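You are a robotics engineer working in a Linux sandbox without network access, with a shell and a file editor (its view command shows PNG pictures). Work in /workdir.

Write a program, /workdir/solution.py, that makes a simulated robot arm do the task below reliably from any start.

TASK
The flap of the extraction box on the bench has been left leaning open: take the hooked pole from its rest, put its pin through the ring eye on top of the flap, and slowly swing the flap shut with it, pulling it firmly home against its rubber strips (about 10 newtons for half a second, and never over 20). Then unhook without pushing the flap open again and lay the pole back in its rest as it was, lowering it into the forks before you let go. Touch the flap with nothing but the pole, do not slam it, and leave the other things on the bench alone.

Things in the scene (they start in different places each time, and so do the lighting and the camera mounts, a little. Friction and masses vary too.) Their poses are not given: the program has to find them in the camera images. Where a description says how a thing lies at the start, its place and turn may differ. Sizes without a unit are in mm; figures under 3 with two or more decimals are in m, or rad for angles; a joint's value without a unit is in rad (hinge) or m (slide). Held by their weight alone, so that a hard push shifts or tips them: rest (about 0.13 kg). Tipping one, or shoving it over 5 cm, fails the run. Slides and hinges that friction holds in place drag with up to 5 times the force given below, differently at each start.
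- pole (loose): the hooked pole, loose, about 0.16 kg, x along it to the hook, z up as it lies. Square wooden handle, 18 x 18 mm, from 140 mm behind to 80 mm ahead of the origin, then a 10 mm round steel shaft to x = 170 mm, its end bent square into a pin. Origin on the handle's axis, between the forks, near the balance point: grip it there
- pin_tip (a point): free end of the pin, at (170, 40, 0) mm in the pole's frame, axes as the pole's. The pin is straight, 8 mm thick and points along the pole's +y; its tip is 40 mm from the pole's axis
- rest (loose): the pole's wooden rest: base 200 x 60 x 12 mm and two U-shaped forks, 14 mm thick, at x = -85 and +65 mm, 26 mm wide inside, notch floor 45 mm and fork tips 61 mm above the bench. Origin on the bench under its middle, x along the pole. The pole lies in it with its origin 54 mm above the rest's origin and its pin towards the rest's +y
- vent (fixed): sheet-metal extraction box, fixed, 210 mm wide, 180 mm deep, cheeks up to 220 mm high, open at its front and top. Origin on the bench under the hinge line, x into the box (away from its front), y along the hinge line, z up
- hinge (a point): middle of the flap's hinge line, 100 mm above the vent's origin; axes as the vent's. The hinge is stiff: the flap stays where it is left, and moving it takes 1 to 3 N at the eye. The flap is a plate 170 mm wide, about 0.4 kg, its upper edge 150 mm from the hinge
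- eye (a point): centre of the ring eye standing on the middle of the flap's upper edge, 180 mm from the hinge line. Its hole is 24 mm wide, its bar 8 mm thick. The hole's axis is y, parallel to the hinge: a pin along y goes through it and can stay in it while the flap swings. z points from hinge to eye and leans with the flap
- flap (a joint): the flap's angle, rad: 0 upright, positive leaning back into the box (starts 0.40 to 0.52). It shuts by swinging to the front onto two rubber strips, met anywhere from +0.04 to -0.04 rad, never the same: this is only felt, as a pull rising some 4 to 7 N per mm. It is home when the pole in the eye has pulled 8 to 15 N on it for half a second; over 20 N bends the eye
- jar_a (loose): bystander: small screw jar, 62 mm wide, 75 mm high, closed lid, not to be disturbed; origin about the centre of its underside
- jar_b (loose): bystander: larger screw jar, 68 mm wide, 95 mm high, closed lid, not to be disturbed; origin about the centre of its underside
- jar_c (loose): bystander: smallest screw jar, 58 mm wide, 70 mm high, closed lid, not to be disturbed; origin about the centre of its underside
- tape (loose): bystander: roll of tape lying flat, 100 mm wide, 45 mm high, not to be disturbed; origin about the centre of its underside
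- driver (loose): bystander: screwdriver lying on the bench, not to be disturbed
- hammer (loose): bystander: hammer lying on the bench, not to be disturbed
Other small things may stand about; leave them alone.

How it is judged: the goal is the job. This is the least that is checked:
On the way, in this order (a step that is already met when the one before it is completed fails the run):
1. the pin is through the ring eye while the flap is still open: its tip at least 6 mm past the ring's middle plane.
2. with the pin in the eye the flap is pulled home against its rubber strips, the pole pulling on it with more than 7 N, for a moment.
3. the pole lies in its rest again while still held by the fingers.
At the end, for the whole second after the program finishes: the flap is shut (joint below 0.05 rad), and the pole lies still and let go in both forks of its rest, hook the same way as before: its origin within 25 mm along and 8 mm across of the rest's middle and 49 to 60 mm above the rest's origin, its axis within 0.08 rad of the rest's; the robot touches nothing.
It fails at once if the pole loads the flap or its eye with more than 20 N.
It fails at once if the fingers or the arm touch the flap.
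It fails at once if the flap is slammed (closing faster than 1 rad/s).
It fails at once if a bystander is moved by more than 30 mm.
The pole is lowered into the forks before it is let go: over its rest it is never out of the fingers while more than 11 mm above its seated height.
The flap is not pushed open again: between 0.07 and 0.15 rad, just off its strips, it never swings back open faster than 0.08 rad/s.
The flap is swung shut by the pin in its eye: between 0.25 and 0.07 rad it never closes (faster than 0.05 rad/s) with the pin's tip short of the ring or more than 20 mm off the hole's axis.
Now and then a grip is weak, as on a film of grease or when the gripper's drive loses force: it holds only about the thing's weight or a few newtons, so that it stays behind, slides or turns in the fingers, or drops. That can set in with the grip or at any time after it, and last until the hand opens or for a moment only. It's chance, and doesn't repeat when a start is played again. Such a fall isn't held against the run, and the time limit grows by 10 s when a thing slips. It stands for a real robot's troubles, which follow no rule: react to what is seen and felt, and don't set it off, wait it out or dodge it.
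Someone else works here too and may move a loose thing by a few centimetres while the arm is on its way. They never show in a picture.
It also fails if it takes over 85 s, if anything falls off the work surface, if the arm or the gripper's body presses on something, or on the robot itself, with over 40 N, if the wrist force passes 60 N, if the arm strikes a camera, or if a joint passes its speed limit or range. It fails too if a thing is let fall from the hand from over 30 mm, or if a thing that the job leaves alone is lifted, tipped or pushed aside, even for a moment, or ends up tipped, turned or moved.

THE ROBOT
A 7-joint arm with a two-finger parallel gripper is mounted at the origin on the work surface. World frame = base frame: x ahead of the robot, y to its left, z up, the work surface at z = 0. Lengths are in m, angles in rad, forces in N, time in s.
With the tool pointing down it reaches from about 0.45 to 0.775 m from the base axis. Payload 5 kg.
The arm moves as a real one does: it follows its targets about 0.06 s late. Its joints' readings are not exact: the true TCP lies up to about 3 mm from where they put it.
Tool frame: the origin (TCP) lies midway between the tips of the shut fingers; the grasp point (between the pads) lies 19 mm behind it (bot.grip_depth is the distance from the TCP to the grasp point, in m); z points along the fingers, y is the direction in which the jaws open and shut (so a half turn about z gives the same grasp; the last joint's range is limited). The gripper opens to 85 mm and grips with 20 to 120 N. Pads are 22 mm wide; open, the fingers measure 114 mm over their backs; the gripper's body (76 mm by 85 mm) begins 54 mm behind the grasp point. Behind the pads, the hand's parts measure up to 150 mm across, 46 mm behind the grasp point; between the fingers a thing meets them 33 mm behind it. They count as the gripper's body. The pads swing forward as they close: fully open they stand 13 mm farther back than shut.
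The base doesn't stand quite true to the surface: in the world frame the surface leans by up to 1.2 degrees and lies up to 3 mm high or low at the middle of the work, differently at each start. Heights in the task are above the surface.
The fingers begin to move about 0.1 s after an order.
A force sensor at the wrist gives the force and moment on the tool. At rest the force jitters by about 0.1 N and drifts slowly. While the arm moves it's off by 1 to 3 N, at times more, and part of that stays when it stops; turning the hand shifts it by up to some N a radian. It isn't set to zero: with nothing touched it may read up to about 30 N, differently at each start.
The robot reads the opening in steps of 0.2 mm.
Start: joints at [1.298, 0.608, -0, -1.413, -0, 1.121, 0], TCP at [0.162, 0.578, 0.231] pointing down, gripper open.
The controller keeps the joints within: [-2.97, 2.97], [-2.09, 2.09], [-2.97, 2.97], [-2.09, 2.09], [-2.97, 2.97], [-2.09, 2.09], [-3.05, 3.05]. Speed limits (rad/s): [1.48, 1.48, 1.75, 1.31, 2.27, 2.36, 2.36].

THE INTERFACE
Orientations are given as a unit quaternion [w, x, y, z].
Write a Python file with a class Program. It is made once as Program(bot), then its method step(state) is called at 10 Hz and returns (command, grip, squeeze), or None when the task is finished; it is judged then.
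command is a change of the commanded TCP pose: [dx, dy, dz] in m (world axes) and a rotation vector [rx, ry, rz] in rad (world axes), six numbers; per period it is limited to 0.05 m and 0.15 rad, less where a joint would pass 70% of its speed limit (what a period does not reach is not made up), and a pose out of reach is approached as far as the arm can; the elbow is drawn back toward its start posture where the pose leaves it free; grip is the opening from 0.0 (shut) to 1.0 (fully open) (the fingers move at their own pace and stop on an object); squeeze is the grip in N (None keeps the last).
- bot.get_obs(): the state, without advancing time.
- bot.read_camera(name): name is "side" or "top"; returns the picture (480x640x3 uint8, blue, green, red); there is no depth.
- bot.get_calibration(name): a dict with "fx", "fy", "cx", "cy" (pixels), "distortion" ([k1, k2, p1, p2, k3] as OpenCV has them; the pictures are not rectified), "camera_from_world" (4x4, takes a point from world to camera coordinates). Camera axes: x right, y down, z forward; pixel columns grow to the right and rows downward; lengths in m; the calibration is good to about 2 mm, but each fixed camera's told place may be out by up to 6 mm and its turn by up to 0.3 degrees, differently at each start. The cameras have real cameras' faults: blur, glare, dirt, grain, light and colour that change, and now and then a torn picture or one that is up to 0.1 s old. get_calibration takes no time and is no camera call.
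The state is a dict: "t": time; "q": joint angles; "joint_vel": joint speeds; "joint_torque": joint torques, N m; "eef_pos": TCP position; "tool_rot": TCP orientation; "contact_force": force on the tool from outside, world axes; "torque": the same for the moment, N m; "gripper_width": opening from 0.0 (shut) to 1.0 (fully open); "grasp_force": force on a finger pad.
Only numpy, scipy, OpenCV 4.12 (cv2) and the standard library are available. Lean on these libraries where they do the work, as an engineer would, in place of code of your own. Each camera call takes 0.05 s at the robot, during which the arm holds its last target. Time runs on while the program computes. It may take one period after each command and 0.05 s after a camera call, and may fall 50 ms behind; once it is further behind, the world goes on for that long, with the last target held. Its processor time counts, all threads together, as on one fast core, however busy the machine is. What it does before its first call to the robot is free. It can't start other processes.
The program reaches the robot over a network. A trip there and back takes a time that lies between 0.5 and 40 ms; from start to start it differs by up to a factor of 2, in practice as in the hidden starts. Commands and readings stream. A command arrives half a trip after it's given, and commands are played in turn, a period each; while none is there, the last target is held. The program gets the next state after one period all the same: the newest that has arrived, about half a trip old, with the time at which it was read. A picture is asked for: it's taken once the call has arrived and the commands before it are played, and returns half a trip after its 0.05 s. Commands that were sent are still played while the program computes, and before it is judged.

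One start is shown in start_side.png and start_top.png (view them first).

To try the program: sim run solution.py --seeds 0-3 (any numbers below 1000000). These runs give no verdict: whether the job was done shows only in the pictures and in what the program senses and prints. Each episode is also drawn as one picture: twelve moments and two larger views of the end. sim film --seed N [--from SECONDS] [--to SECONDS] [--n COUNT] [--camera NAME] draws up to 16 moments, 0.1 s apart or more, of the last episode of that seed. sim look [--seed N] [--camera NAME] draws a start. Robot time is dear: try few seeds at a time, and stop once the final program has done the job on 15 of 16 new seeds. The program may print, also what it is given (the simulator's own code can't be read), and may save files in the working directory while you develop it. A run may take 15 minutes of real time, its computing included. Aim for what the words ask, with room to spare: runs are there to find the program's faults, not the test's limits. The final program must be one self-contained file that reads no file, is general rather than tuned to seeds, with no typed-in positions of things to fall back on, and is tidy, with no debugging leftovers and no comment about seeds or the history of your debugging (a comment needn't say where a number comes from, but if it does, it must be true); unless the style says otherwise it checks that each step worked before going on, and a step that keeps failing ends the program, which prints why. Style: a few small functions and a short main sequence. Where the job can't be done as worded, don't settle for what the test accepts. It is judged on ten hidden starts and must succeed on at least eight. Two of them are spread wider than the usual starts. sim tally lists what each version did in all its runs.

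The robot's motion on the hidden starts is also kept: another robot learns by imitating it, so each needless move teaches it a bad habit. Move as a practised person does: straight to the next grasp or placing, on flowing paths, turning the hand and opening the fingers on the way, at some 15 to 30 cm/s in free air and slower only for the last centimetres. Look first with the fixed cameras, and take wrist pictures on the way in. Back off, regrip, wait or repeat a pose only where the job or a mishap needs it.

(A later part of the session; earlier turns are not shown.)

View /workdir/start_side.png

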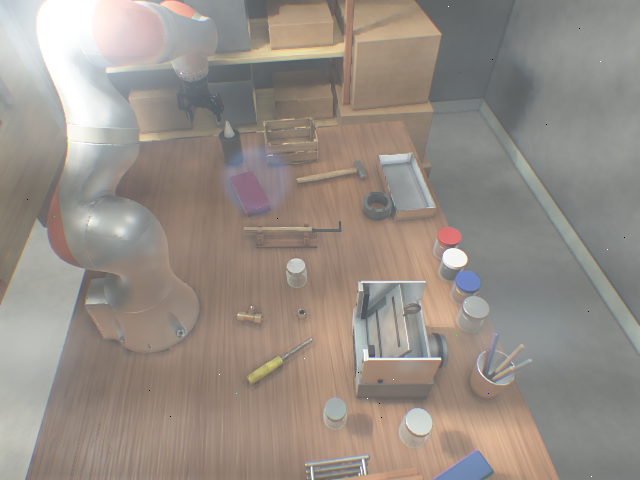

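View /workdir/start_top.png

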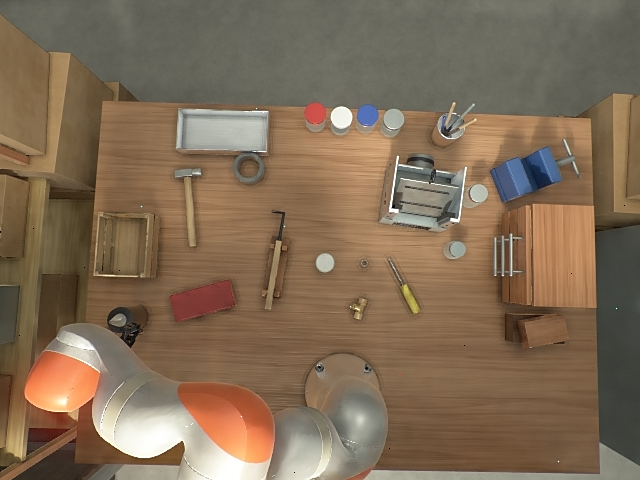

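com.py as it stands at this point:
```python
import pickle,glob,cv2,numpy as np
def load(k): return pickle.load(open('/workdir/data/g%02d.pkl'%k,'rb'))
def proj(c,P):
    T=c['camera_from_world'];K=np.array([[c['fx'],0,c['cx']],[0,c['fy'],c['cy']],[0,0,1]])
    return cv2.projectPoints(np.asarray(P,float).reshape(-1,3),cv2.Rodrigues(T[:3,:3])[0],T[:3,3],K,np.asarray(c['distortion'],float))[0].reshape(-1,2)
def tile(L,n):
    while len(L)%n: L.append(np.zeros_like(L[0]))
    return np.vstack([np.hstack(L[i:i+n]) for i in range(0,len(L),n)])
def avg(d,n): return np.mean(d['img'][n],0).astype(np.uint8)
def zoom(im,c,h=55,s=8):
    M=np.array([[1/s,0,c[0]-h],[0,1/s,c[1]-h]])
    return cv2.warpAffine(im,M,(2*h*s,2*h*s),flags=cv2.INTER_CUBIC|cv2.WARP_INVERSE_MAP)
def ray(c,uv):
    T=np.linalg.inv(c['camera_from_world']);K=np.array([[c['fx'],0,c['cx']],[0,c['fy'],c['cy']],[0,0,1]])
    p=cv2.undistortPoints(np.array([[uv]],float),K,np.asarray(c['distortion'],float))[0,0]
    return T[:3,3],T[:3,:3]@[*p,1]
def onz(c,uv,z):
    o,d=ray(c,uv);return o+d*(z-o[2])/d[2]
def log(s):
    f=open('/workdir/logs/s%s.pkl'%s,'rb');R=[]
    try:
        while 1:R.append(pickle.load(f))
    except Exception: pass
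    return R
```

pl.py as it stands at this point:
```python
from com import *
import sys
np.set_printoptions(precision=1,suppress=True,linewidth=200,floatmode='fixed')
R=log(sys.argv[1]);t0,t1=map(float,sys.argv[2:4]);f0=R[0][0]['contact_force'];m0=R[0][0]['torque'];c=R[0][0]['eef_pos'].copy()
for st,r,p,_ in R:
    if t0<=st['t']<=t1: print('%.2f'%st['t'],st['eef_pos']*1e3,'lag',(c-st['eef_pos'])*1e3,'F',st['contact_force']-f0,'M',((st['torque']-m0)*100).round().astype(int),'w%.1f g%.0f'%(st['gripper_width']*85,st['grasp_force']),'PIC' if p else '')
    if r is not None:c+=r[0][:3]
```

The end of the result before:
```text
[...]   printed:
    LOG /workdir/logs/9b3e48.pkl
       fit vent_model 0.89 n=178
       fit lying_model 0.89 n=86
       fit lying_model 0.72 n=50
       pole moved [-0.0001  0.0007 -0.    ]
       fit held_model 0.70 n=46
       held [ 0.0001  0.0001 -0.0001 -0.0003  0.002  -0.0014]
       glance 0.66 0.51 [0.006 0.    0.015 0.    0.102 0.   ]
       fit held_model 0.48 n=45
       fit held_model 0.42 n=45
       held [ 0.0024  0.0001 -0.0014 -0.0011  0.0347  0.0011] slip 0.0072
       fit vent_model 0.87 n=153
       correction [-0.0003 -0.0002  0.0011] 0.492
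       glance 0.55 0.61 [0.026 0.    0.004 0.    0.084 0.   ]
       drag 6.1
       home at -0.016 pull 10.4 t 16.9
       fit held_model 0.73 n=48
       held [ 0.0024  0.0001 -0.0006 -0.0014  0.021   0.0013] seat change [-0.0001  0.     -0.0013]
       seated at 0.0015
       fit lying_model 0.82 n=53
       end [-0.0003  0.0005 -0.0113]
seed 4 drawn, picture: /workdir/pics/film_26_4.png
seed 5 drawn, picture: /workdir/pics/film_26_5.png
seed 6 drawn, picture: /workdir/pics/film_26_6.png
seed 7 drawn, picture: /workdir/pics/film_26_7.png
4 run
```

```bash
cd /workdir; cat > vw.py <<'E'
from com import *
import sys
from scipy.spatial.transform import Rotation as Ro
L=[]
for a in sys.argv[1:]:
    s,t0,t1=a.split(':');R=log(s);cal=R[0][3]
    for st,r,P,_ in R:
        if float(t0)<=st['t']<=float(t1):
            for _,n,im in P:
                c=st['eef_pos']+Ro.from_quat(st['tool_rot'],scalar_first=True).apply([.05,0,-.02])
                z=zoom(im,proj(cal[n],c)[0],80,3);cv2.putText(z,'%s %.1f'%(s,st['t']),(5,20),0,.7,(0,255,0),2);L.append(z)
cv2.imwrite('a.png',tile(L,4))
E
python3 vw.py 5:4:8 5:18:20 5:35.3:36 7:4:11; python3 - <<'E'
import sys;sys.path.insert(0,'/workdir')
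from com import *
R=log(6);f0=R[0][0]['contact_force']
for r in R:
    f=r[0]['contact_force']-f0
    if np.linalg.norm(f)>7 and not 10<r[0]['t']<14.5:print(r[0]['t'],r[0]['eef_pos'].round(4),f.round(1),r[0]['gripper_width'])
E
```

View /workdir/a.png

```text
19.3 [0.5357 0.1361 0.0352] [-5.7 -2.  23.8] 0.19601873536299766
19.4 [0.5357 0.1361 0.0353] [-5.  -2.  15.9] 0.19601873536299766
```

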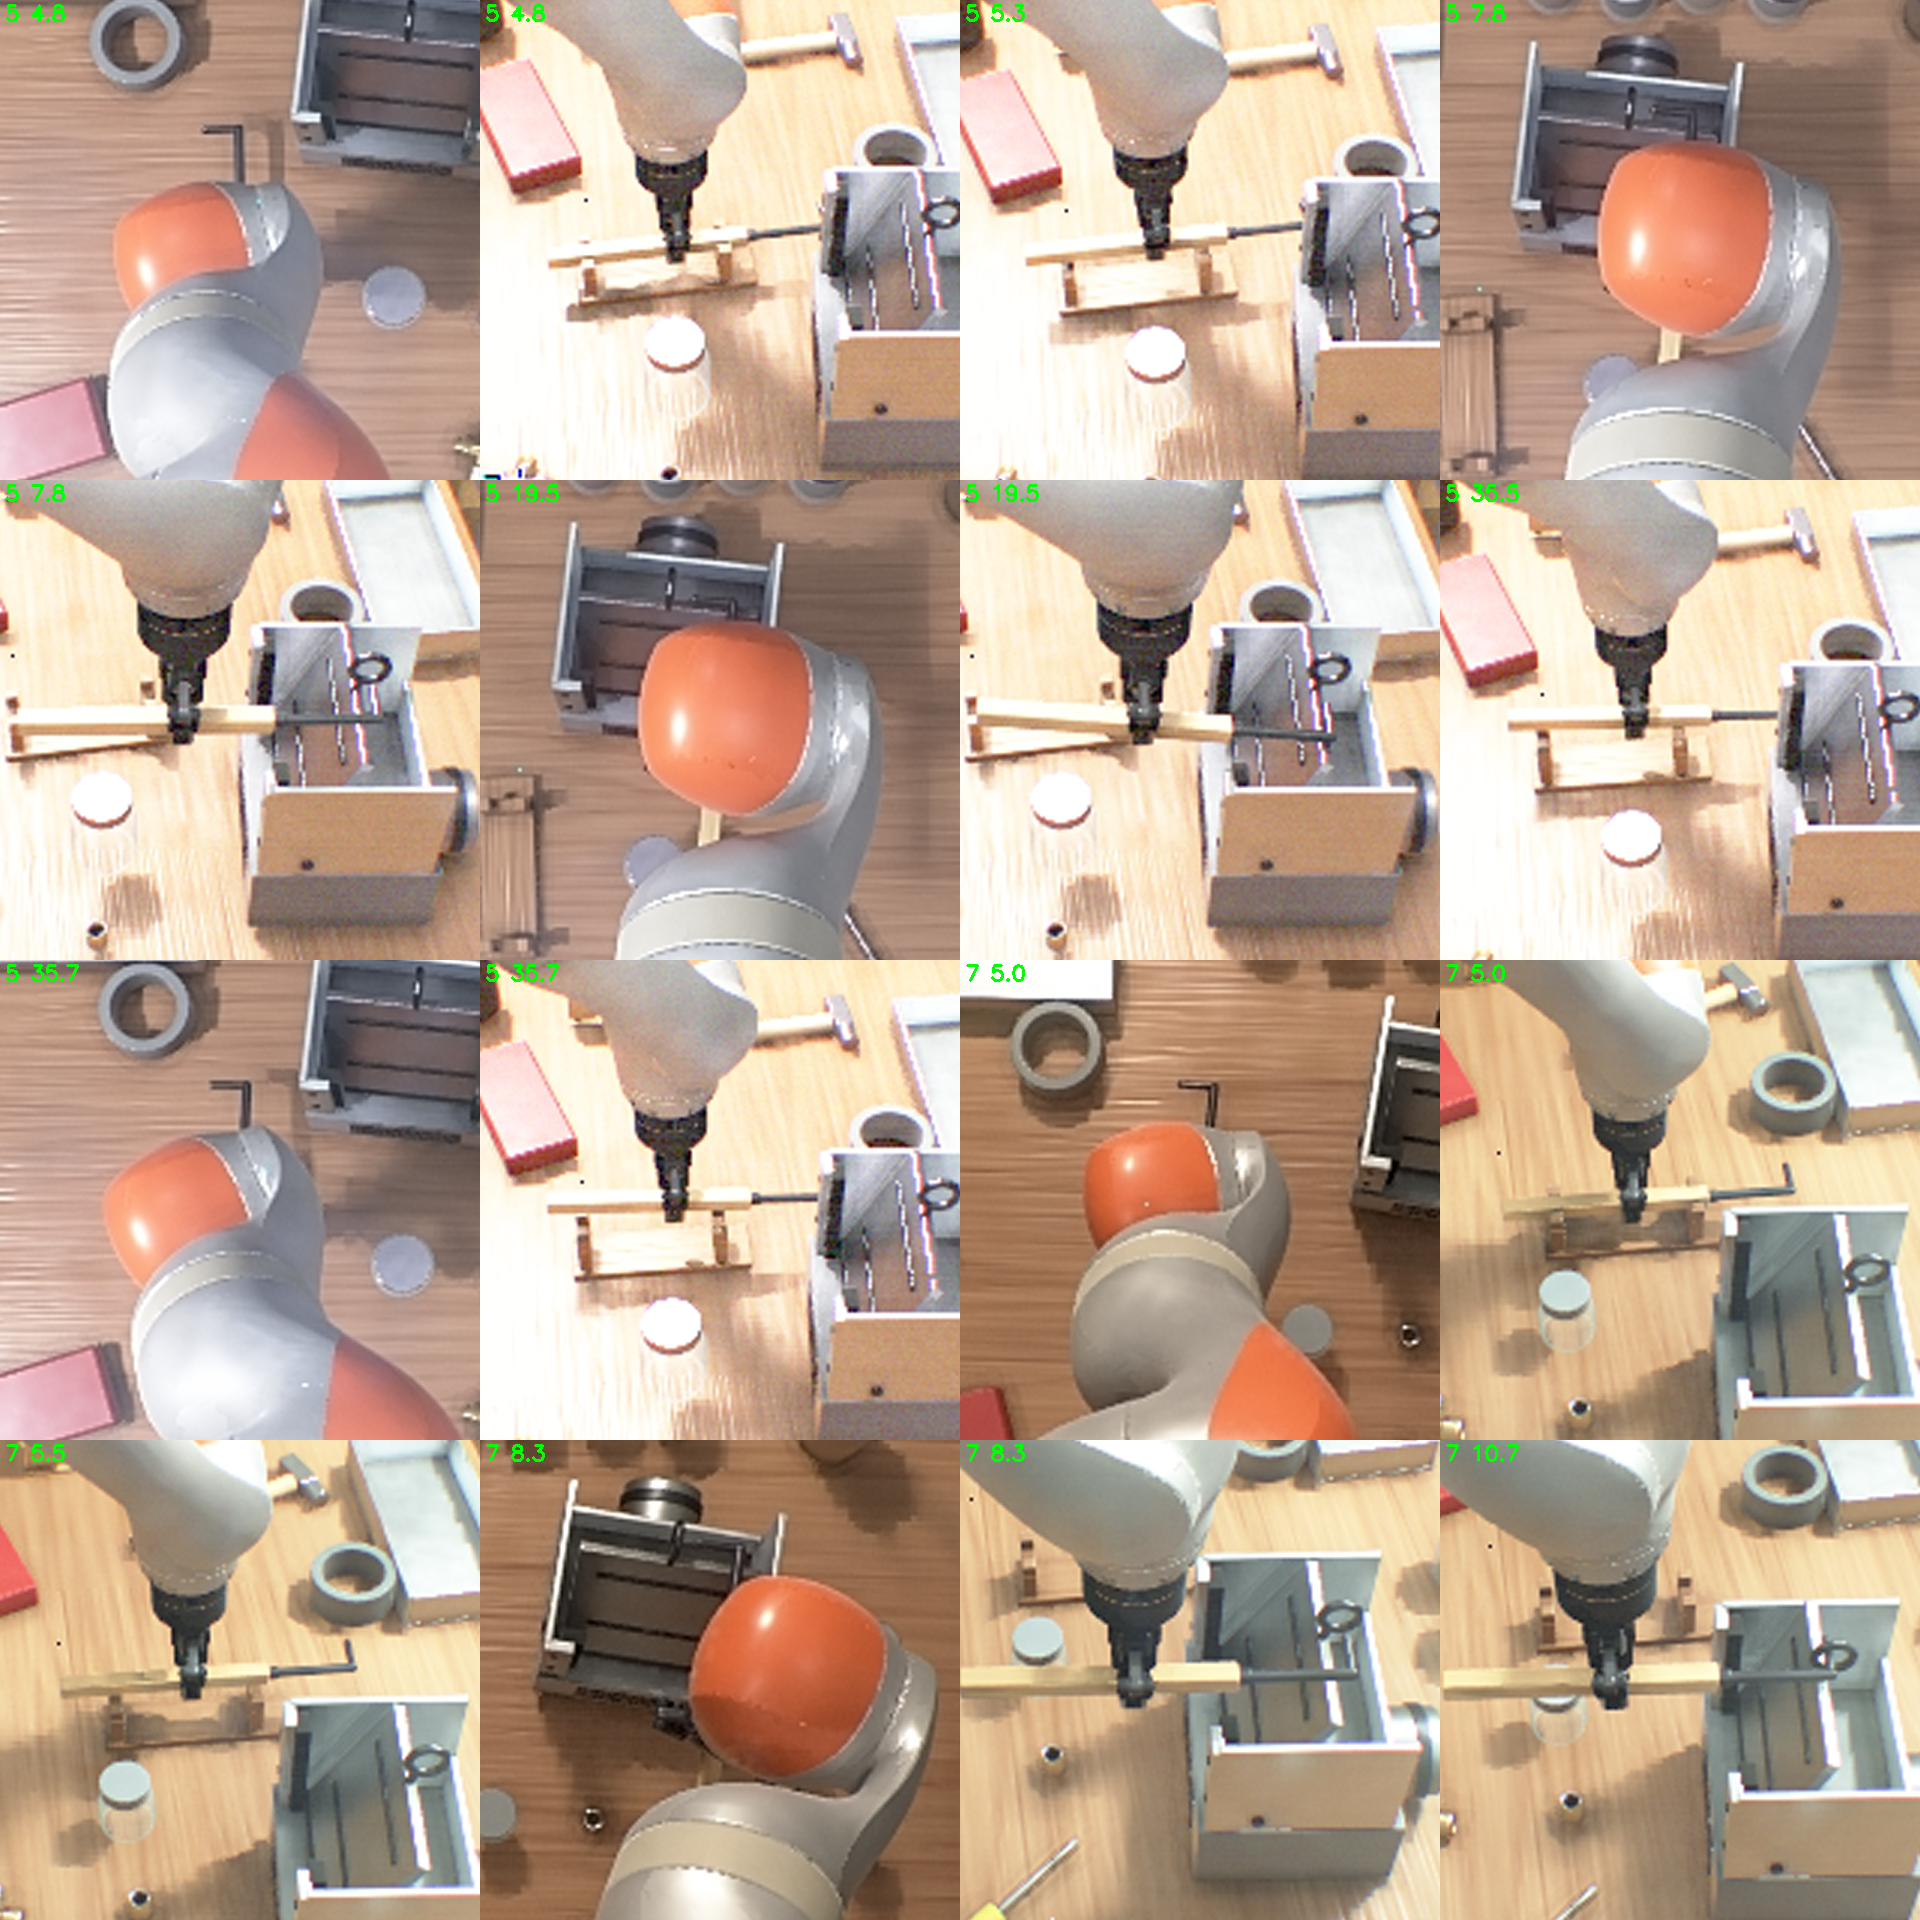

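```bash
cd /workdir; python3 pl.py 5 4.2 20 | cut -c1-140
```

```text
4.29 [446.3 208.2  49.1] lag [ 0.1  0.1 -7.3] F [ 0.4 -0.6  0.4] M [-15  -2 -26] w46.7 g0 
4.39 [446.3 208.2  41.1] lag [ 0.1  0.1 -3.0] F [ 0.7 -0.5 -0.5] M [-14   0 -25] w46.7 g0 
4.49 [446.3 208.2  38.0] lag [0.1 0.1 0.0] F [ 0.4  0.2 -0.3] M [-10  -1 -27] w46.7 g0 
4.59 [446.4 208.3  38.0] lag [0.0 0.0 0.1] F [ 1.1 -0.3  0.2] M [-10  -1 -28] w38.4 g0 
4.69 [446.5 208.3  38.0] lag [-0.0  0.0  0.0] F [0.9 0.0 0.5] M [-10  -3 -27] w23.6 g0 
4.79 [446.6 208.4  38.2] lag [-0.2 -0.1 -0.2] F [ 0.2 -0.9  9.1] M [-19  13 -14] w16.5 g78 PIC
5.06 [446.4 208.3  38.9] lag [ 0.1 -0.0  2.9] F [ 0.6  0.3 -2.5] M [-10   5 -26] w16.5 g78 
5.16 [446.2 208.2  44.0] lag [0.2 0.1 8.4] F [ 1.6 -0.4 -2.9] M [-13   9 -25] w16.5 g78 
5.26 [446.3 208.3  55.3] lag [ 0.2  0.0 11.4] F [ 1.2 -0.2 -2.8] M [-13   4 -27] w16.5 g78 PIC
5.44 [446.1 208.2  71.1] lag [ 0.3  0.1 14.7] F [-0.2 -0.5 -7.8] M [-19   9 -25] w16.5 g78 
5.54 [446.2 208.2  90.8] lag [ 0.2  0.1 20.1] F [ 1.2 -0.1 -4.1] M [-14   5 -26] w16.5 g78 
5.64 [446.4 208.4 116.5] lag [ 0.0 -0.1 21.7] F [-0.0 -0.1 -2.7] M [-13   3 -27] w16.5 g78 
5.74 [446.5 208.4 143.7] lag [-0.0 -0.1 21.6] F [ 0.8  1.0 -2.3] M [-13   3 -26] w16.5 g78 
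5.84 [446.5 208.4 171.0] lag [-0.1 -0.1 21.6] F [ 0.5 -0.3 -0.2] M [-13   5 -26] w16.5 g78 
5.94 [446.6 208.4 198.0] lag [-0.1 -0.1 20.7] F [-0.5  0.0 -2.1] M [-12   3 -26] w16.5 g78 
6.04 [446.7 208.3 223.0] lag [-0.0 -0.6 16.8] F [ 2.1 -1.0 -1.1] M [-12  -1 -29] w16.5 g78 
6.14 [446.9 206.9 244.0] lag [ 0.7 -3.1 16.0] F [ 0.5  1.0 -2.2] M [ -8   6 -24] w16.5 g78 
6.24 [448.2 202.0 263.8] lag [ 1.7 -6.9 14.7] F [-0.1  1.5 -2.1] M [ -3   4 -27] w16.5 g78 
6.34 [450.7 192.3 281.4] lag [  2.8 -11.2  11.5] F [ 0.6  0.9 -1.2] M [  0   6 -27] w16.5 g78 
6.44 [454.6 177.5 294.7] lag [  3.5 -14.2   7.0] F [ 1.2  1.3 -1.2] M [ -4   3 -28] w16.5 g78 
6.54 [459.4 159.3 302.4] lag [  3.8 -15.5   3.0] F [ 1.1  0.0 -1.8] M [-11   7 -26] w16.5 g78 
6.64 [464.5 139.4 305.5] lag [  4.2 -16.9   0.5] F [ 1.5  0.9 -0.4] M [-11   4 -28] w16.5 g78 
6.74 [470.2 117.2 306.0] lag [  5.2 -20.5   0.0] F [-0.7 -0.2 -1.0] M [ -4   8 -28] w16.5 g78 
6.84 [476.9  91.4 306.0] lag [  5.3 -20.7   0.0] F [ 1.2 -0.4 -3.4] M [-13   4 -29] w16.5 g78 
6.94 [483.6  65.6 306.0] lag [  4.9 -19.4   0.0] F [ 0.8  0.4 -3.1] M [-14   4 -31] w16.5 g78 
7.04 [489.5  42.6 306.0] lag [  3.6 -13.9   0.0] F [ 1.9 -1.6 -1.6] M [-23   3 -31] w16.5 g78 
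7.14 [493.9  25.6 305.6] lag [  2.9 -11.2  -1.4] F [ 0.2 -1.3 -1.7] M [-18   4 -31] w16.5 g78 
7.24 [497.6  11.7 302.8] lag [  2.5 -10.1  -5.1] F [ 0.7 -0.9 -0.3] M [-17   5 -29] w16.5 g78 
7.34 [500.7  -0.1 295.1] lag [ 1.6 -6.8 -9.3] F [ 0.4 -1.4  0.2] M [-20   4 -33] w16.5 g78 
7.44 [502.5  -7.7 283.0] lag [  0.6  -2.6 -10.8] F [ 0.8 -2.0 -0.7] M [-21   5 -32] w16.5 g78 
7.54 [503.1 -10.5 269.7] lag [ 0.2 -0.3 -9.4] F [ 0.0 -1.5 -1.7] M [-15   7 -31] w16.5 g78 
7.64 [503.2 -10.8 258.1] lag [ 0.1  0.0 -8.3] F [ 0.9 -0.5 -2.4] M [-13   4 -32] w16.5 g78 
7.74 [503.1 -10.8 249.0] lag [ 0.2 -0.0 -3.0] F [ 0.4 -0.0 -3.7] M [-13   9 -31] w16.5 g78 
7.84 [503.1 -10.8 245.9] lag [ 0.2 -0.0  0.1] F [ 0.4 -0.5 -3.1] M [-13   6 -30] w16.5 g78 PIC
8.19 [503.7 -10.5 246.0] lag [1.4 1.1 0.2] F [ 0.6 -0.8 -2.1] M [-15   9 -31] w16.5 g78 
8.29 [505.6  -8.9 246.1] lag [2.2 1.8 0.2] F [ 0.8 -0.4 -2.1] M [-16   8 -32] w16.5 g78 
8.39 [508.2  -6.6 246.2] lag [1.9 2.1 0.2] F [ 1.0 -0.7 -2.3] M [-17   7 -34] w16.5 g78 
8.49 [510.4  -3.9 246.4] lag [1.5 2.4 0.2] F [ 0.9 -0.2 -2.1] M [-13   9 -35] w16.5 g78 
8.59 [512.1  -0.7 246.5] lag [1.1 2.6 0.1] F [ 0.9  0.3 -1.8] M [-14  12 -34] w16.5 g78 
8.69 [513.4   2.6 246.6] lag [0.8 2.6 0.1] F [ 1.1 -0.9 -2.2] M [-15  11 -33] w16.5 g78 
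8.79 [514.1   5.9 246.7] lag [0.5 2.6 0.1] F [ 0.2 -2.6 -2.8] M [-57  52 -70] w16.5 g78 
8.89 [514.1   8.9 246.5] lag [0.8 2.8 0.3] F [-4.7 -5.8 -4.8] M [-124  180 -118] w16.5 g78 
8.99 [513.9  10.0 246.4] lag [ 0.2 -4.7  0.4] F [-4.9  1.0 -5.8] M [-14 183 -30] w16.5 g78 
9.09 [513.8   4.8 246.5] lag [ 0.1 -2.0  0.2] F [ 0.4 -1.5 -1.4] M [-24  14 -39] w16.5 g79 
9.19 [513.7   1.9 246.6] lag [-0.3 -3.2  0.0] F [ 1.0  0.2 -1.4] M [ -9  10 -36] w16.5 g79 
9.29 [513.3  -2.2 246.6] lag [-0.3 -3.2  0.0] F [ 0.6 -0.5 -1.6] M [-12  13 -35] w16.5 g79 
9.39 [512.9  -6.2 246.5] lag [-0.3 -3.2  0.0] F [ 0.6 -0.2 -1.9] M [-13  12 -33] w16.5 g79 
9.49 [512.5 -10.0 246.4] lag [-0.1 -2.0  0.0] F [ 0.6 -0.9 -1.5] M [-17  14 -33] w16.5 g79 
9.59 [512.3 -12.0 246.4] lag [0.1 0.0 0.1] F [ 0.4 -1.1 -1.4] M [-17  14 -35] w16.5 g79 PIC
9.95 [512.2 -11.9 247.2] lag [ 0.2 -0.1  3.1] F [ 0.5 -0.3 -2.9] M [-12  12 -36] w16.5 g79 
10.05 [512.1 -11.9 252.7] lag [ 0.3 -0.0  9.2] F [ 0.3 -0.2 -3.1] M [-13  14 -34] w16.5 g79 
10.15 [512.2 -11.8 265.0] lag [ 0.0  0.6 12.6] F [ 0.8 -0.7 -2.6] M [-17  12 -35] w16.5 g79 
10.25 [512.0 -10.1 280.6] lag [-0.7  3.7 11.9] F [ 0.6 -2.4 -2.3] M [-22  13 -33] w16.5 g79 
10.35 [510.9  -4.3 294.8] lag [-1.6  8.1  9.2] F [ 0.3 -1.2 -0.8] M [-24   9 -34] w16.5 g79 
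10.45 [508.8   6.6 305.2] lag [-2.3 11.2  4.8] F [ 0.2 -0.6 -0.4] M [-19   9 -34] w16.5 g79 
10.55 [506.0  20.9 310.3] lag [-2.5 12.2  1.2] F [ 0.6 -0.8 -0.7] M [-19  10 -33] w16.5 g79 
10.65 [502.7  37.5 311.5] lag [-3.3 16.4  0.0] F [ 0.8 -1.1 -2.1] M [-23  11 -34] w16.5 g79 
10.75 [498.3  59.4 311.4] lag [-4.2 20.9  0.0] F [ 1.5 -1.0 -2.1] M [-23  12 -32] w16.5 g79 
10.85 [493.1  85.8 311.4] lag [-4.3 21.1  0.1] F [ 0.8 -0.8 -1.8] M [-15  11 -31] w16.5 g79 
10.95 [487.9 111.9 311.4] lag [-3.8 19.0  0.1] F [ 0.6  0.9 -1.6] M [-11  11 -30] w16.5 g79 
11.05 [483.3 135.2 311.1] lag [-3.3 15.9 -1.1] F [ 1.1  1.1 -0.5] M [ -7  12 -30] w16.5 g79 
11.15 [479.4 155.2 308.7] lag [-3.2 15.3 -4.3] F [ 1.6  0.0 -1.2] M [-14  10 -29] w16.5 g79 
11.25 [475.7 174.1 302.0] lag [-2.8 13.4 -8.7] F [ 0.6  1.0 -0.3] M [-11   9 -29] w16.5 g79 
11.35 [472.5 190.2 289.8] lag [ -2.1   9.6 -13.0] F [ 1.0  0.9 -0.5] M [ -7   9 -29] w16.5 g79 
11.45 [470.3 201.3 272.7] lag [ -1.1   5.2 -15.5] F [-0.5  1.3 -0.5] M [ -5  12 -26] w16.5 g79 
11.55 [469.1 207.0 252.8] lag [ -0.4   1.8 -16.3] F [ 0.5  0.3 -0.9] M [ -6  11 -29] w16.5 g79 
11.65 [468.8 208.9 231.2] lag [ -0.2  -0.1 -19.4] F [1.5 0.5 0.0] M [-10  10 -29] w16.5 g79 
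11.75 [468.8 209.0 206.0] lag [ -0.2  -0.1 -21.7] F [-0.2 -0.9 -2.3] M [-15  13 -25] w16.5 g79 
11.85 [468.8 208.9 178.6] lag [ -0.1  -0.1 -21.7] F [ 0.8 -1.1 -0.7] M [-13   9 -27] w16.5 g79 
11.95 [468.7 208.9 151.1] lag [ -0.1  -0.0 -21.7] F [ 0.3 -0.5 -1.6] M [-13  12 -27] w16.5 g79 
12.05 [468.7 208.9 123.9] lag [ -0.1  -0.0 -20.7] F [ 0.9  0.3 -1.7] M [-14  11 -27] w16.5 g79 
12.15 [468.5 208.8  99.2] lag [  0.2   0.1 -15.2] F [ 0.3 -0.5 -2.0] M [-16  14 -26] w16.5 g79 
12.25 [468.3 208.8  81.7] lag [ 0.3  0.1 -8.5] F [ 0.8 -0.5 -3.4] M [-17  16 -27] w16.5 g79 
12.35 [468.4 208.8  72.2] lag [ 0.3  0.1 -3.6] F [ 0.4  0.1 -3.1] M [-14  14 -27] w16.5 g79 
12.45 [468.4 208.8  68.5] lag [0.2 0.1 0.1] F [ 0.8 -0.6 -3.1] M [-17  10 -28] w16.5 g79 PIC
12.72 [468.1 208.9  68.1] lag [-1.8 -0.0 -1.5] F [ 1.3 -0.1 -1.1] M [-13   7 -29] w16.5 g79 
12.82 [465.5 208.8  66.0] lag [-2.7  0.0 -2.3] F [ 0.9  0.1 -1.2] M [-13  10 -27] w16.5 g79 
12.92 [461.9 208.8  63.0] lag [-2.7 -0.0 -2.3] F [ 0.7 -0.5 -2.0] M [-14   9 -29] w16.5 g79 
13.02 [458.4 208.8  60.0] lag [-2.7  0.0 -2.3] F [ 0.3 -0.7 -1.8] M [-14   9 -28] w16.5 g79 
13.12 [454.9 208.8  57.1] lag [-2.8  0.0 -2.3] F [ 0.6 -0.2 -2.4] M [-17   7 -25] w16.5 g79 
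13.22 [451.4 208.8  54.1] lag [-2.4  0.0 -2.4] F [ 0.5 -0.5 -2.2] M [-15   7 -27] w16.5 g79 
13.32 [448.6 208.8  50.9] lag [-1.4  0.0 -2.6] F [ 0.9  0.0 -2.0] M [-14   6 -28] w16.5 g79 
13.42 [447.0 208.7  47.6] lag [-0.6  0.1 -2.5] F [ 0.3 -0.6 -1.8] M [-15   9 -25] w16.5 g79 
13.52 [446.4 208.8  44.5] lag [-0.0  0.0 -2.2] F [ 0.3 -0.4 -1.8] M [-14   7 -26] w16.5 g79 
13.62 [446.3 208.8  41.7] lag [ 0.1  0.0 -1.7] F [ 0.5 -0.2 -2.1] M [-14   7 -27] w16.5 g79 
13.72 [446.2 208.7  39.9] lag [ 0.1  0.1 -0.4] F [ 0.5 -0.6 -2.4] M [-15   9 -26] w16.5 g79 
13.82 [446.3 208.7  39.3] lag [ 0.1  0.0 -0.3] F [ 0.8 -0.5 -0.6] M [-17  18 -25] w16.5 g79 
13.92 [446.3 208.8  38.9] lag [ 0.0  0.0 -0.4] F [ 1.1 -0.6  1.4] M [-19  31 -26] w16.5 g79 
14.02 [446.3 208.7  38.8] lag [0.1 0.0 0.7] F [ 1.0 -0.7  1.6] M [-18  40 -25] w16.5 g79 
14.12 [446.3 208.7  39.5] lag [0.1 0.0 0.0] F [ 0.5 -0.4 -0.4] M [-16  22 -24] w16.5 g79 
14.22 [446.3 208.8  39.5] lag [0.0 0.0 0.0] F [ 0.5 -0.5  0.3] M [-13  -1 -26] w24.8 g0 
14.32 [446.4 208.8  39.5] lag [-0.0 -0.0 -0.0] F [ 0.6 -0.6  0.3] M [-12   0 -26] w39.6 g0 
14.42 [446.3 208.7  40.3] lag [0.1 0.0 2.7] F [ 1.1 -0.6 -0.6] M [-15  -1 -26] w46.7 g0 
14.52 [446.2 208.7  45.1] lag [0.2 0.1 7.9] F [ 0.2  0.1 -1.2] M [-13   3 -28] w46.7 g0 
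14.62 [446.2 208.7  56.4] lag [ 0.2  0.1 13.1] F [ 1.0 -0.4 -1.1] M [-12   0 -28] w46.7 g0 
14.72 [446.3 208.8  72.8] lag [ 0.0  0.0 13.2] F [1.2 0.4 0.3] M [-13   2 -25] w46.7 g0 
14.82 [446.5 208.9  88.1] lag [-0.2 -0.1  8.0] F [ 0.6 -0.9  1.4] M [-12   0 -27] w46.7 g0 
14.92 [446.6 208.9  96.8] lag [-0.2 -0.1  2.7] F [ 1.1 -0.5  1.2] M [-14   0 -26] w46.7 g0 PIC
15.35 [446.4 208.8  98.7] lag [-0.1 -0.0 -2.7] F [ 0.5 -0.4  0.2] M [-15   0 -27] w46.7 g0 
15.45 [446.6 208.9  94.2] lag [-0.1  0.0 -6.9] F [ 0.7 -0.5  1.2] M [-14   1 -26] w46.7 g0 
15.55 [446.6 209.0  85.5] lag [ 0.0  0.1 -7.3] F [ 0.2 -0.1 -0.3] M [-13   1 -27] w46.7 g0 
15.65 [446.6 209.1  76.2] lag [ 0.0  0.1 -7.3] F [ 1.0 -1.1  0.2] M [-13   0 -27] w46.7 g0 
15.75 [446.7 209.2  67.0] lag [ 0.0  0.1 -7.3] F [ 0.3 -0.1 -0.2] M [-13   0 -26] w46.7 g0 
15.85 [446.9 209.3  57.8] lag [ 0.0  0.1 -7.3] F [ 1.2 -0.9 -0.1] M [-12  -1 -26] w46.7 g0 
15.95 [446.9 209.4  48.7] lag [ 0.1  0.1 -6.9] F [-0.0 -0.2 -0.5] M [-12   0 -24] w46.7 g0 
16.05 [446.9 209.4  41.2] lag [ 0.1  0.1 -2.8] F [ 0.4 -0.5 -1.5] M [-15  -1 -26] w46.7 g0 
16.15 [446.9 209.5  38.3] lag [0.1 0.0 0.0] F [ 0.5 -0.9 -0.5] M [-15   0 -24] w46.7 g0 
16.25 [447.0 209.5  38.3] lag [0.0 0.0 0.1] F [ 0.6 -0.8 -0.3] M [-16  -3 -24] w38.4 g0 
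16.35 [447.0 209.5  38.3] lag [-0.0 -0.0  0.0] F [ 0.7 -0.8 -0.1] M [-15  -2 -26] w23.6 g0 
16.45 [447.2 209.6  38.5] lag [-0.2 -0.1 -0.2] F [ 0.2 -1.2  8.5] M [-21  12 -16] w16.5 g78 PIC
16.72 [447.0 209.5  39.2] lag [0.0 0.0 2.9] F [ 0.5 -0.5 -2.9] M [-16   5 -24] w16.5 g78 
16.82 [446.8 209.4  44.3] lag [0.2 0.1 8.4] F [-0.5 -0.6 -2.8] M [-14  11 -23] w16.5 g78 
16.92 [446.8 209.4  55.6] lag [ 0.2  0.1 11.4] F [ 0.9 -1.0 -2.9] M [-15   4 -25] w16.5 g78 PIC
17.10 [446.7 209.4  71.4] lag [ 0.3  0.1 14.7] F [ 0.9 -0.7 -6.4] M [-14  10 -26] w16.5 g78 
17.20 [446.8 209.4  91.2] lag [ 0.2  0.1 20.1] F [ 1.3 -0.7 -4.3] M [-14   5 -25] w16.5 g78 
17.30 [447.0 209.5 116.9] lag [ 0.0  0.0 21.7] F [ 1.3 -1.1 -0.4] M [-13   5 -26] w16.5 g78 
17.40 [447.1 209.5 144.2] lag [-0.1 -0.0 21.6] F [-0.0  0.4 -1.1] M [-13   3 -25] w16.5 g78 
17.50 [447.1 209.5 171.4] lag [-0.1 -0.0 21.6] F [ 0.7 -0.1 -1.1] M [-14   1 -27] w16.5 g78 
17.60 [447.1 209.6 198.4] lag [-0.1 -0.1 20.7] F [ 0.2 -0.7 -1.5] M [-13   4 -26] w16.5 g78 
17.70 [447.2 209.4 223.4] lag [-0.0 -0.6 16.8] F [ 0.1 -0.4 -1.8] M [-12   3 -26] w16.5 g78 
17.80 [447.5 208.1 244.4] lag [ 0.7 -3.1 16.0] F [ 0.1  1.0 -2.3] M [ -8   5 -25] w16.5 g78 
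17.90 [448.7 203.1 264.2] lag [ 1.7 -7.0 14.7] F [ 0.4 -0.0 -2.4] M [ -6   5 -25] w16.5 g78 
18.00 [451.3 193.3 281.8] lag [  2.8 -11.3  11.4] F [ 0.6  1.0 -1.1] M [ -7   7 -24] w16.5 g78 
18.10 [455.2 178.4 295.0] lag [  3.5 -14.3   6.9] F [ 1.2  1.4 -0.4] M [ -6   5 -26] w16.5 g78 
18.20 [460.0 160.1 302.6] lag [  3.8 -15.5   3.0] F [ 0.2 -0.2  0.6] M [-11   8 -25] w16.5 g78 
18.30 [465.1 140.2 305.7] lag [  4.2 -17.0   0.4] F [-0.7  0.8 -1.9] M [ -9   4 -28] w16.5 g78 
18.40 [470.9 117.8 306.1] lag [  5.2 -20.6   0.0] F [ 0.1  0.6 -1.1] M [ -5   9 -27] w16.5 g78 
18.50 [477.5  91.9 306.1] lag [  5.3 -20.8   0.0] F [ 2.0 -1.7 -2.0] M [-14   7 -28] w16.5 g78 
18.60 [484.2  66.1 306.1] lag [  4.9 -19.4   0.1] F [ 1.8 -0.5 -2.1] M [-15   4 -29] w16.5 g78 
18.70 [490.1  43.0 306.1] lag [  3.6 -14.0   0.0] F [ 1.9 -1.1 -2.1] M [-25   0 -32] w16.5 g78 
18.80 [494.5  26.0 305.7] lag [  2.9 -11.2  -1.3] F [ 1.2 -0.8 -1.2] M [-21   5 -30] w16.5 g78 
18.90 [498.2  12.1 302.9] lag [  2.5 -10.1  -5.0] F [ 0.2 -0.4 -0.5] M [-15   5 -31] w16.5 g78 
19.00 [501.3   0.1 295.3] lag [ 1.7 -6.8 -9.2] F [ 0.9 -0.7 -1.1] M [-20   3 -30] w16.5 g78 
19.10 [503.2  -7.4 283.2] lag [  0.7  -2.7 -10.8] F [ 1.1 -1.7 -1.9] M [-22   3 -33] w16.5 g78 
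19.20 [503.8 -10.3 269.9] lag [ 0.1 -0.3 -9.4] F [ 1.2 -0.8 -1.9] M [-19   2 -32] w16.8 g61 
19.30 [503.9 -10.6 258.3] lag [ 0.1  0.0 -8.3] F [ 1.4 -0.7 -2.1] M [-15   7 -32] w16.2 g83 
19.40 [503.7 -10.5 249.1] lag [ 0.2  0.0 -3.0] F [ 0.3 -0.5 -2.8] M [-13   6 -33] w16.2 g83 
19.50 [503.7 -10.5 246.0] lag [ 0.2 -0.0  0.1] F [ 0.7 -0.8 -2.8] M [-16   5 -31] w16.2 g83 PIC
19.77 [503.8 -10.5 246.9] lag [ 0.1 -0.1  3.1] F [ 1.1 -0.0 -2.8] M [-13   4 -33] w16.2 g83 
19.87 [503.7 -10.5 252.4] lag [ 0.2 -0.0  9.2] F [ 0.3 -0.1 -3.2] M [-14   7 -30] w16.2 g83 
19.97 [503.7 -10.3 264.7] lag [ 0.0  0.6 12.6] F [ 0.8 -0.7 -3.3] M [-16   5 -30] w16.2 g83
```

```bash
cd /workdir; sim film --seed 5 --from 16.6 --to 19.6 --n 16 --camera side; python3 pl.py 5 20 37 | awk '{print $1,$(NF-2),$(NF-1),$NF}' | grep -o 'w[0-9.]* g[0-9]*' | uniq -c | tr '\n' ';'; python3 pl.py 5 21.5 25.5 | cut -c1-120;python3 pl.py 5 31 36 | cut -c1-120
```

```text
picture: /workdir/pics/part_0_5.png
     33 w16.2 g83;      1 w24.5 g0;      1 w39.3 g0;     17 w46.7 g0;      1 w38.4 g0;      1 w23.6 g0;      4 w16.5 g78;     54 w16.4 g82;      1 w16.4 g84;      1 w16.4 g83;      1 w16.4 g82;      1 w24.7 g0;      1 w39.5 g0;     17 w46.7 g0;      1 w38.4 g0;      1 w23.6 g1;     15 w16.7 g78;      1 w16.7 g79;21.57 [454.7 209.9 208.2] lag [ -0.2  -0.1 -21.7] F [-0.5  0.6  0.4] M [-16  26 -34] w16.2 g83 
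21.67 [454.6 209.8 180.7] lag [ -0.1  -0.0 -21.7] F [ 0.1 -0.2 -1.5] M [-15  27 -35] w16.2 g83 
21.77 [454.6 209.8 153.2] lag [ -0.1  -0.0 -21.7] F [ 0.6 -1.4 -0.0] M [-16  30 -34] w16.2 g83 
21.87 [454.5 209.8 126.0] lag [ -0.1  -0.0 -20.7] F [ 1.5 -0.4 -1.6] M [-16  27 -36] w16.2 g83 
21.97 [454.3 209.7 101.3] lag [  0.1   0.1 -15.3] F [ 0.0 -1.1 -3.4] M [-16  32 -36] w16.2 g83 
22.07 [454.2 209.7  83.6] lag [ 0.3  0.1 -8.6] F [ 0.4 -0.5 -4.0] M [-15  33 -37] w16.2 g83 
22.17 [454.2 209.7  74.1] lag [ 0.3  0.1 -3.5] F [ 0.9 -0.3 -3.3] M [-16  30 -36] w16.2 g83 
22.27 [454.2 209.7  70.4] lag [0.3 0.1 0.1] F [ 0.6 -0.0 -2.6] M [-14  30 -35] w16.2 g83 PIC
22.53 [454.3 209.9  69.8] lag [-0.6  0.2 -2.3] F [ 0.7 -0.6 -1.1] M [-15  27 -34] w16.2 g83 
22.63 [453.5 210.1  66.5] lag [-0.9  0.3 -3.6] F [ 0.6 -0.4 -1.2] M [-15  27 -36] w16.2 g83 
22.73 [452.4 210.5  61.9] lag [-0.8  0.3 -3.6] F [ 0.6 -0.0 -1.5] M [-16  27 -35] w16.2 g83 
22.83 [451.3 210.8  57.4] lag [-0.6  0.3 -3.3] F [ 0.1 -0.8 -2.0] M [-17  28 -35] w16.2 g83 
22.93 [450.6 211.0  53.3] lag [-0.3  0.2 -2.9] F [ 0.1 -0.5 -1.9] M [-21  31 -33] w16.2 g83 
23.03 [450.2 211.2  49.6] lag [-0.1  0.1 -2.5] F [ 0.7 -0.7 -1.7] M [-21  29 -34] w16.2 g83 
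23.13 [450.0 211.2  46.4] lag [ 0.1  0.1 -2.2] F [-0.1 -0.6 -2.0] M [-19  29 -33] w16.2 g83 
23.23 [450.0 211.3  43.7] lag [ 0.1  0.0 -1.8] F [ 1.0 -0.7  1.8] M [-19  35 -35] w16.2 g83 
23.33 [450.0 211.3  43.2] lag [0.1 0.0 3.9] F [ 0.7 -0.1  1.5] M [-17  59 -35] w16.2 g83 
23.43 [450.1 211.3  46.9] lag [-0.0  0.0  0.2] F [ 1.1 -0.6 -0.7] M [-19  25 -34] w16.2 g83 
23.53 [450.1 211.3  47.1] lag [-0.0 -0.0 -0.0] F [ 0.6 -0.2  0.0] M [-16  16 -36] w24.5 g0 
23.63 [450.1 211.3  47.1] lag [-0.0 -0.0 -0.0] F [ 0.3 -0.4 -0.0] M [-16  16 -35] w39.3 g0 
23.73 [450.0 211.3  47.9] lag [0.1 0.0 2.7] F [-0.3 -0.5 -1.2] M [-17  17 -34] w46.7 g0 
23.83 [449.9 211.2  52.6] lag [0.2 0.1 7.9] F [ 0.9 -0.4 -2.6] M [-21  15 -34] w46.7 g0 
23.93 [450.0 211.2  64.0] lag [ 0.1  0.1 13.1] F [-0.7 -0.2 -2.0] M [-18  18 -34] w46.7 g0 
24.03 [450.1 211.3  80.5] lag [-0.0  0.0 13.2] F [-0.6 -1.2  0.5] M [-22  17 -35] w46.7 g0 
24.13 [450.3 211.4  95.7] lag [-0.2 -0.1  8.0] F [ 0.5 -1.3  0.6] M [-15  15 -34] w46.7 g0 
24.23 [450.3 211.4 104.4] lag [-0.2 -0.1  2.7] F [ 0.3 -0.1  0.8] M [-18  14 -36] w46.7 g0 PIC
24.67 [450.1 211.4 106.4] lag [-0.0 -0.0 -2.3] F [ 0.4 -0.4  0.4] M [-16  17 -33] w46.7 g0 
24.77 [450.0 211.4 102.5] lag [-0.1  0.1 -5.8] F [0.8 0.0 0.7] M [-16  14 -36] w46.7 g0 
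24.87 [449.9 211.6  95.1] lag [-0.2  0.1 -6.4] F [ 0.9 -1.0  0.0] M [-17  13 -33] w46.7 g0 
24.97 [449.8 211.7  87.0] lag [-0.1  0.1 -6.4] F [ 0.8 -0.4  1.1] M [-16  12 -31] w46.7 g0 
25.07 [449.6 211.9  79.0] lag [-0.1  0.1 -6.3] F [ 1.0 -0.0 -0.3] M [-15   6 -32] w46.7 g0 
25.17 [449.5 212.0  71.0] lag [-0.1  0.1 -6.3] F [ 1.0 -1.2 -0.4] M [-16   6 -31] w46.7 g0 
25.27 [449.4 212.2  63.0] lag [-0.1  0.1 -6.3] F [ 0.8 -0.3  0.3] M [-14   7 -28] w46.7 g0 
25.37 [449.2 212.3  55.0] lag [-0.1  0.1 -6.3] F [ 0.8 -0.1  0.4] M [-12   2 -31] w46.7 g0 
25.47 [449.1 212.5  47.1] lag [-0.1  0.1 -5.9] F [ 1.3 -0.4 -0.2] M [-13   0 -27] w46.7 g0 
31.07 [458.7 212.4 206.4] lag [ -0.2  -0.1 -21.7] F [ 0.6 -0.3 -0.6] M [-14  16 -31] w16.4 g82 
31.18 [458.6 212.3 178.9] lag [ -0.1  -0.0 -21.7] F [ 0.7 -0.7 -0.8] M [-16  19 -29] w16.4 g82 
31.27 [458.6 212.3 151.3] lag [ -0.1  -0.0 -21.7] F [ 0.1 -1.6 -2.2] M [-17  20 -30] w16.4 g82 
31.38 [458.6 212.3 124.1] lag [ -0.1  -0.0 -20.7] F [ 1.8 -1.5 -1.9] M [-16  19 -33] w16.4 g82 
31.48 [458.4 212.2  99.3] lag [  0.2   0.1 -15.3] F [ 1.3 -0.0 -3.7] M [-15  19 -33] w16.4 g82 
31.57 [458.2 212.2  81.7] lag [ 0.3  0.1 -8.6] F [-0.5 -1.2 -4.4] M [-18  24 -31] w16.4 g82 
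31.68 [458.3 212.2  72.0] lag [ 0.3  0.1 -3.6] F [ 0.6 -0.5 -3.7] M [-14  19 -31] w16.4 g82 
31.77 [458.3 212.2  68.4] lag [0.2 0.1 0.1] F [ 0.3 -0.8 -2.9] M [-16  20 -30] w16.4 g82 PIC
32.04 [458.4 212.3  67.8] lag [-0.6  0.2 -2.3] F [ 0.7 -0.6 -0.6] M [-16  15 -30] w16.4 g82 
32.14 [457.5 212.6  64.5] lag [-1.0  0.3 -3.5] F [ 0.8 -1.2 -1.4] M [-16  18 -31] w16.4 g82 
32.24 [456.2 212.9  60.0] lag [-0.9  0.3 -3.5] F [ 0.9  0.1 -1.7] M [-16  16 -32] w16.4 g82 
32.34 [455.2 213.2  55.6] lag [-0.7  0.2 -3.4] F [ 3.4 -0.7  7.6] M [-15  48 -29] w16.4 g84 
32.44 [454.7 213.1  54.3] lag [ 1.8 -0.3  6.6] F [-1.6  0.7  0.2] M [ -3  98 -33] w16.4 g83 
32.54 [456.6 212.9  60.7] lag [-0.0 -0.1  0.3] F [ 1.5 -0.3  0.6] M [-13   9 -32] w16.4 g82 
32.64 [456.6 212.9  61.0] lag [-0.1 -0.0 -0.1] F [ 0.6 -0.4  0.1] M [-15   8 -31] w24.7 g0 
32.74 [456.6 212.8  61.0] lag [-0.0 -0.0 -0.0] F [ 0.7 -0.4  0.3] M [-16   8 -32] w39.5 g0 
32.84 [456.5 212.8  61.7] lag [0.1 0.0 2.7] F [ 1.1 -0.2 -1.3] M [-16   7 -32] w46.7 g0 
32.94 [456.4 212.7  66.5] lag [0.2 0.1 7.9] F [ 0.8 -0.4 -2.1] M [-18  10 -32] w46.7 g0 
33.04 [456.4 212.7  77.8] lag [ 0.1  0.1 13.1] F [ 0.9 -1.0 -2.5] M [-19   8 -32] w46.7 g0 
33.14 [456.5 212.8  94.3] lag [-0.0  0.0 13.2] F [ 0.6 -1.2 -0.3] M [-17   8 -31] w46.7 g0 
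33.24 [456.7 212.9 109.5] lag [-0.2 -0.1  8.0] F [0.8 0.4 1.8] M [-15   5 -31] w46.7 g0 
33.34 [456.8 212.9 118.3] lag [-0.2 -0.1  2.7] F [ 0.5 -0.0  1.0] M [-14   8 -32] w46.7 g0 PIC
33.77 [456.5 212.9 120.1] lag [-0.2  0.1 -3.0] F [ 0.9 -1.0  0.7] M [-17   6 -31] w46.7 g0 
33.88 [456.3 213.1 115.1] lag [-0.5  0.2 -7.1] F [ 0.1 -1.2  1.4] M [-15   8 -31] w46.7 g0 
33.98 [455.7 213.4 106.1] lag [-0.5  0.2 -7.6] F [ 0.5 -1.0  0.9] M [-13   8 -31] w46.7 g0 
34.08 [455.1 213.8  96.5] lag [-0.5  0.3 -7.6] F [ 0.4 -0.1  0.2] M [-11   5 -32] w46.7 g0 
34.17 [454.5 214.1  87.0] lag [-0.5  0.3 -7.5] F [ 0.4 -0.2  0.4] M [-14   5 -30] w46.7 g0 
34.27 [453.9 214.5  77.5] lag [-0.5  0.3 -7.5] F [ 0.8  0.0 -0.2] M [-14   6 -29] w46.7 g0 
34.38 [453.3 214.8  68.0] lag [-0.5  0.3 -7.5] F [-0.1 -0.5 -0.0] M [-15   2 -27] w46.7 g0 
34.48 [452.7 215.2  58.4] lag [-0.5  0.3 -7.5] F [ 0.4 -0.8  0.3] M [-16   0 -27] w46.7 g0 
34.58 [452.1 215.5  49.0] lag [-0.5  0.3 -7.2] F [ 0.9  0.0 -0.5] M [-13  -1 -28] w46.7 g0 
34.67 [451.6 215.8  41.1] lag [-0.1  0.2 -3.2] F [ 0.6 -0.3 -1.8] M [-14   2 -26] w46.7 g0 
34.77 [451.4 215.9  37.9] lag [0.1 0.1 0.0] F [ 0.4 -0.6 -0.7] M [-14   0 -26] w46.7 g0 
34.88 [451.4 215.9  37.9] lag [0.0 0.0 0.1] F [ 0.7 -0.4  0.0] M [-13   0 -28] w38.4 g0 
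34.98 [451.4 215.9  37.9] lag [0.0 0.0 0.0] F [ 0.7 -1.4 -0.4] M [-59   7 -25] w23.6 g1 
35.08 [451.5 215.9  37.9] lag [-0.0  0.0 -0.0] F [ 0.3 -0.9  1.4] M [-20  -5 -27] w16.7 g78 PIC
35.34 [451.4 215.9  38.8] lag [0.1 0.1 3.0] F [ 0.2 -0.5 -2.8] M [-13  11 -25] w16.7 g78 
35.44 [451.2 215.8  44.0] lag [0.2 0.1 8.5] F [ 0.8  0.1 -3.4] M [-13   6 -27] w16.7 g78 
35.54 [451.3 215.9  55.4] lag [ 0.2  0.1 11.5] F [ 1.0 -0.7 -2.9] M [-15   7 -27] w16.7 g78 PIC
35.73 [451.6 216.0  67.1] lag [-0.1 -0.0 -0.2] F [ 0.5 -0.4 -1.6] M [-15   6 -27] w16.7 g78 PIC
35.99 [451.4 215.9  66.4] lag [-0.2  0.1 -1.6] F [ 0.8 -0.6 -1.7] M [-15   4 -26] w16.7 g78
```

View /workdir/pics/part_0_5.png

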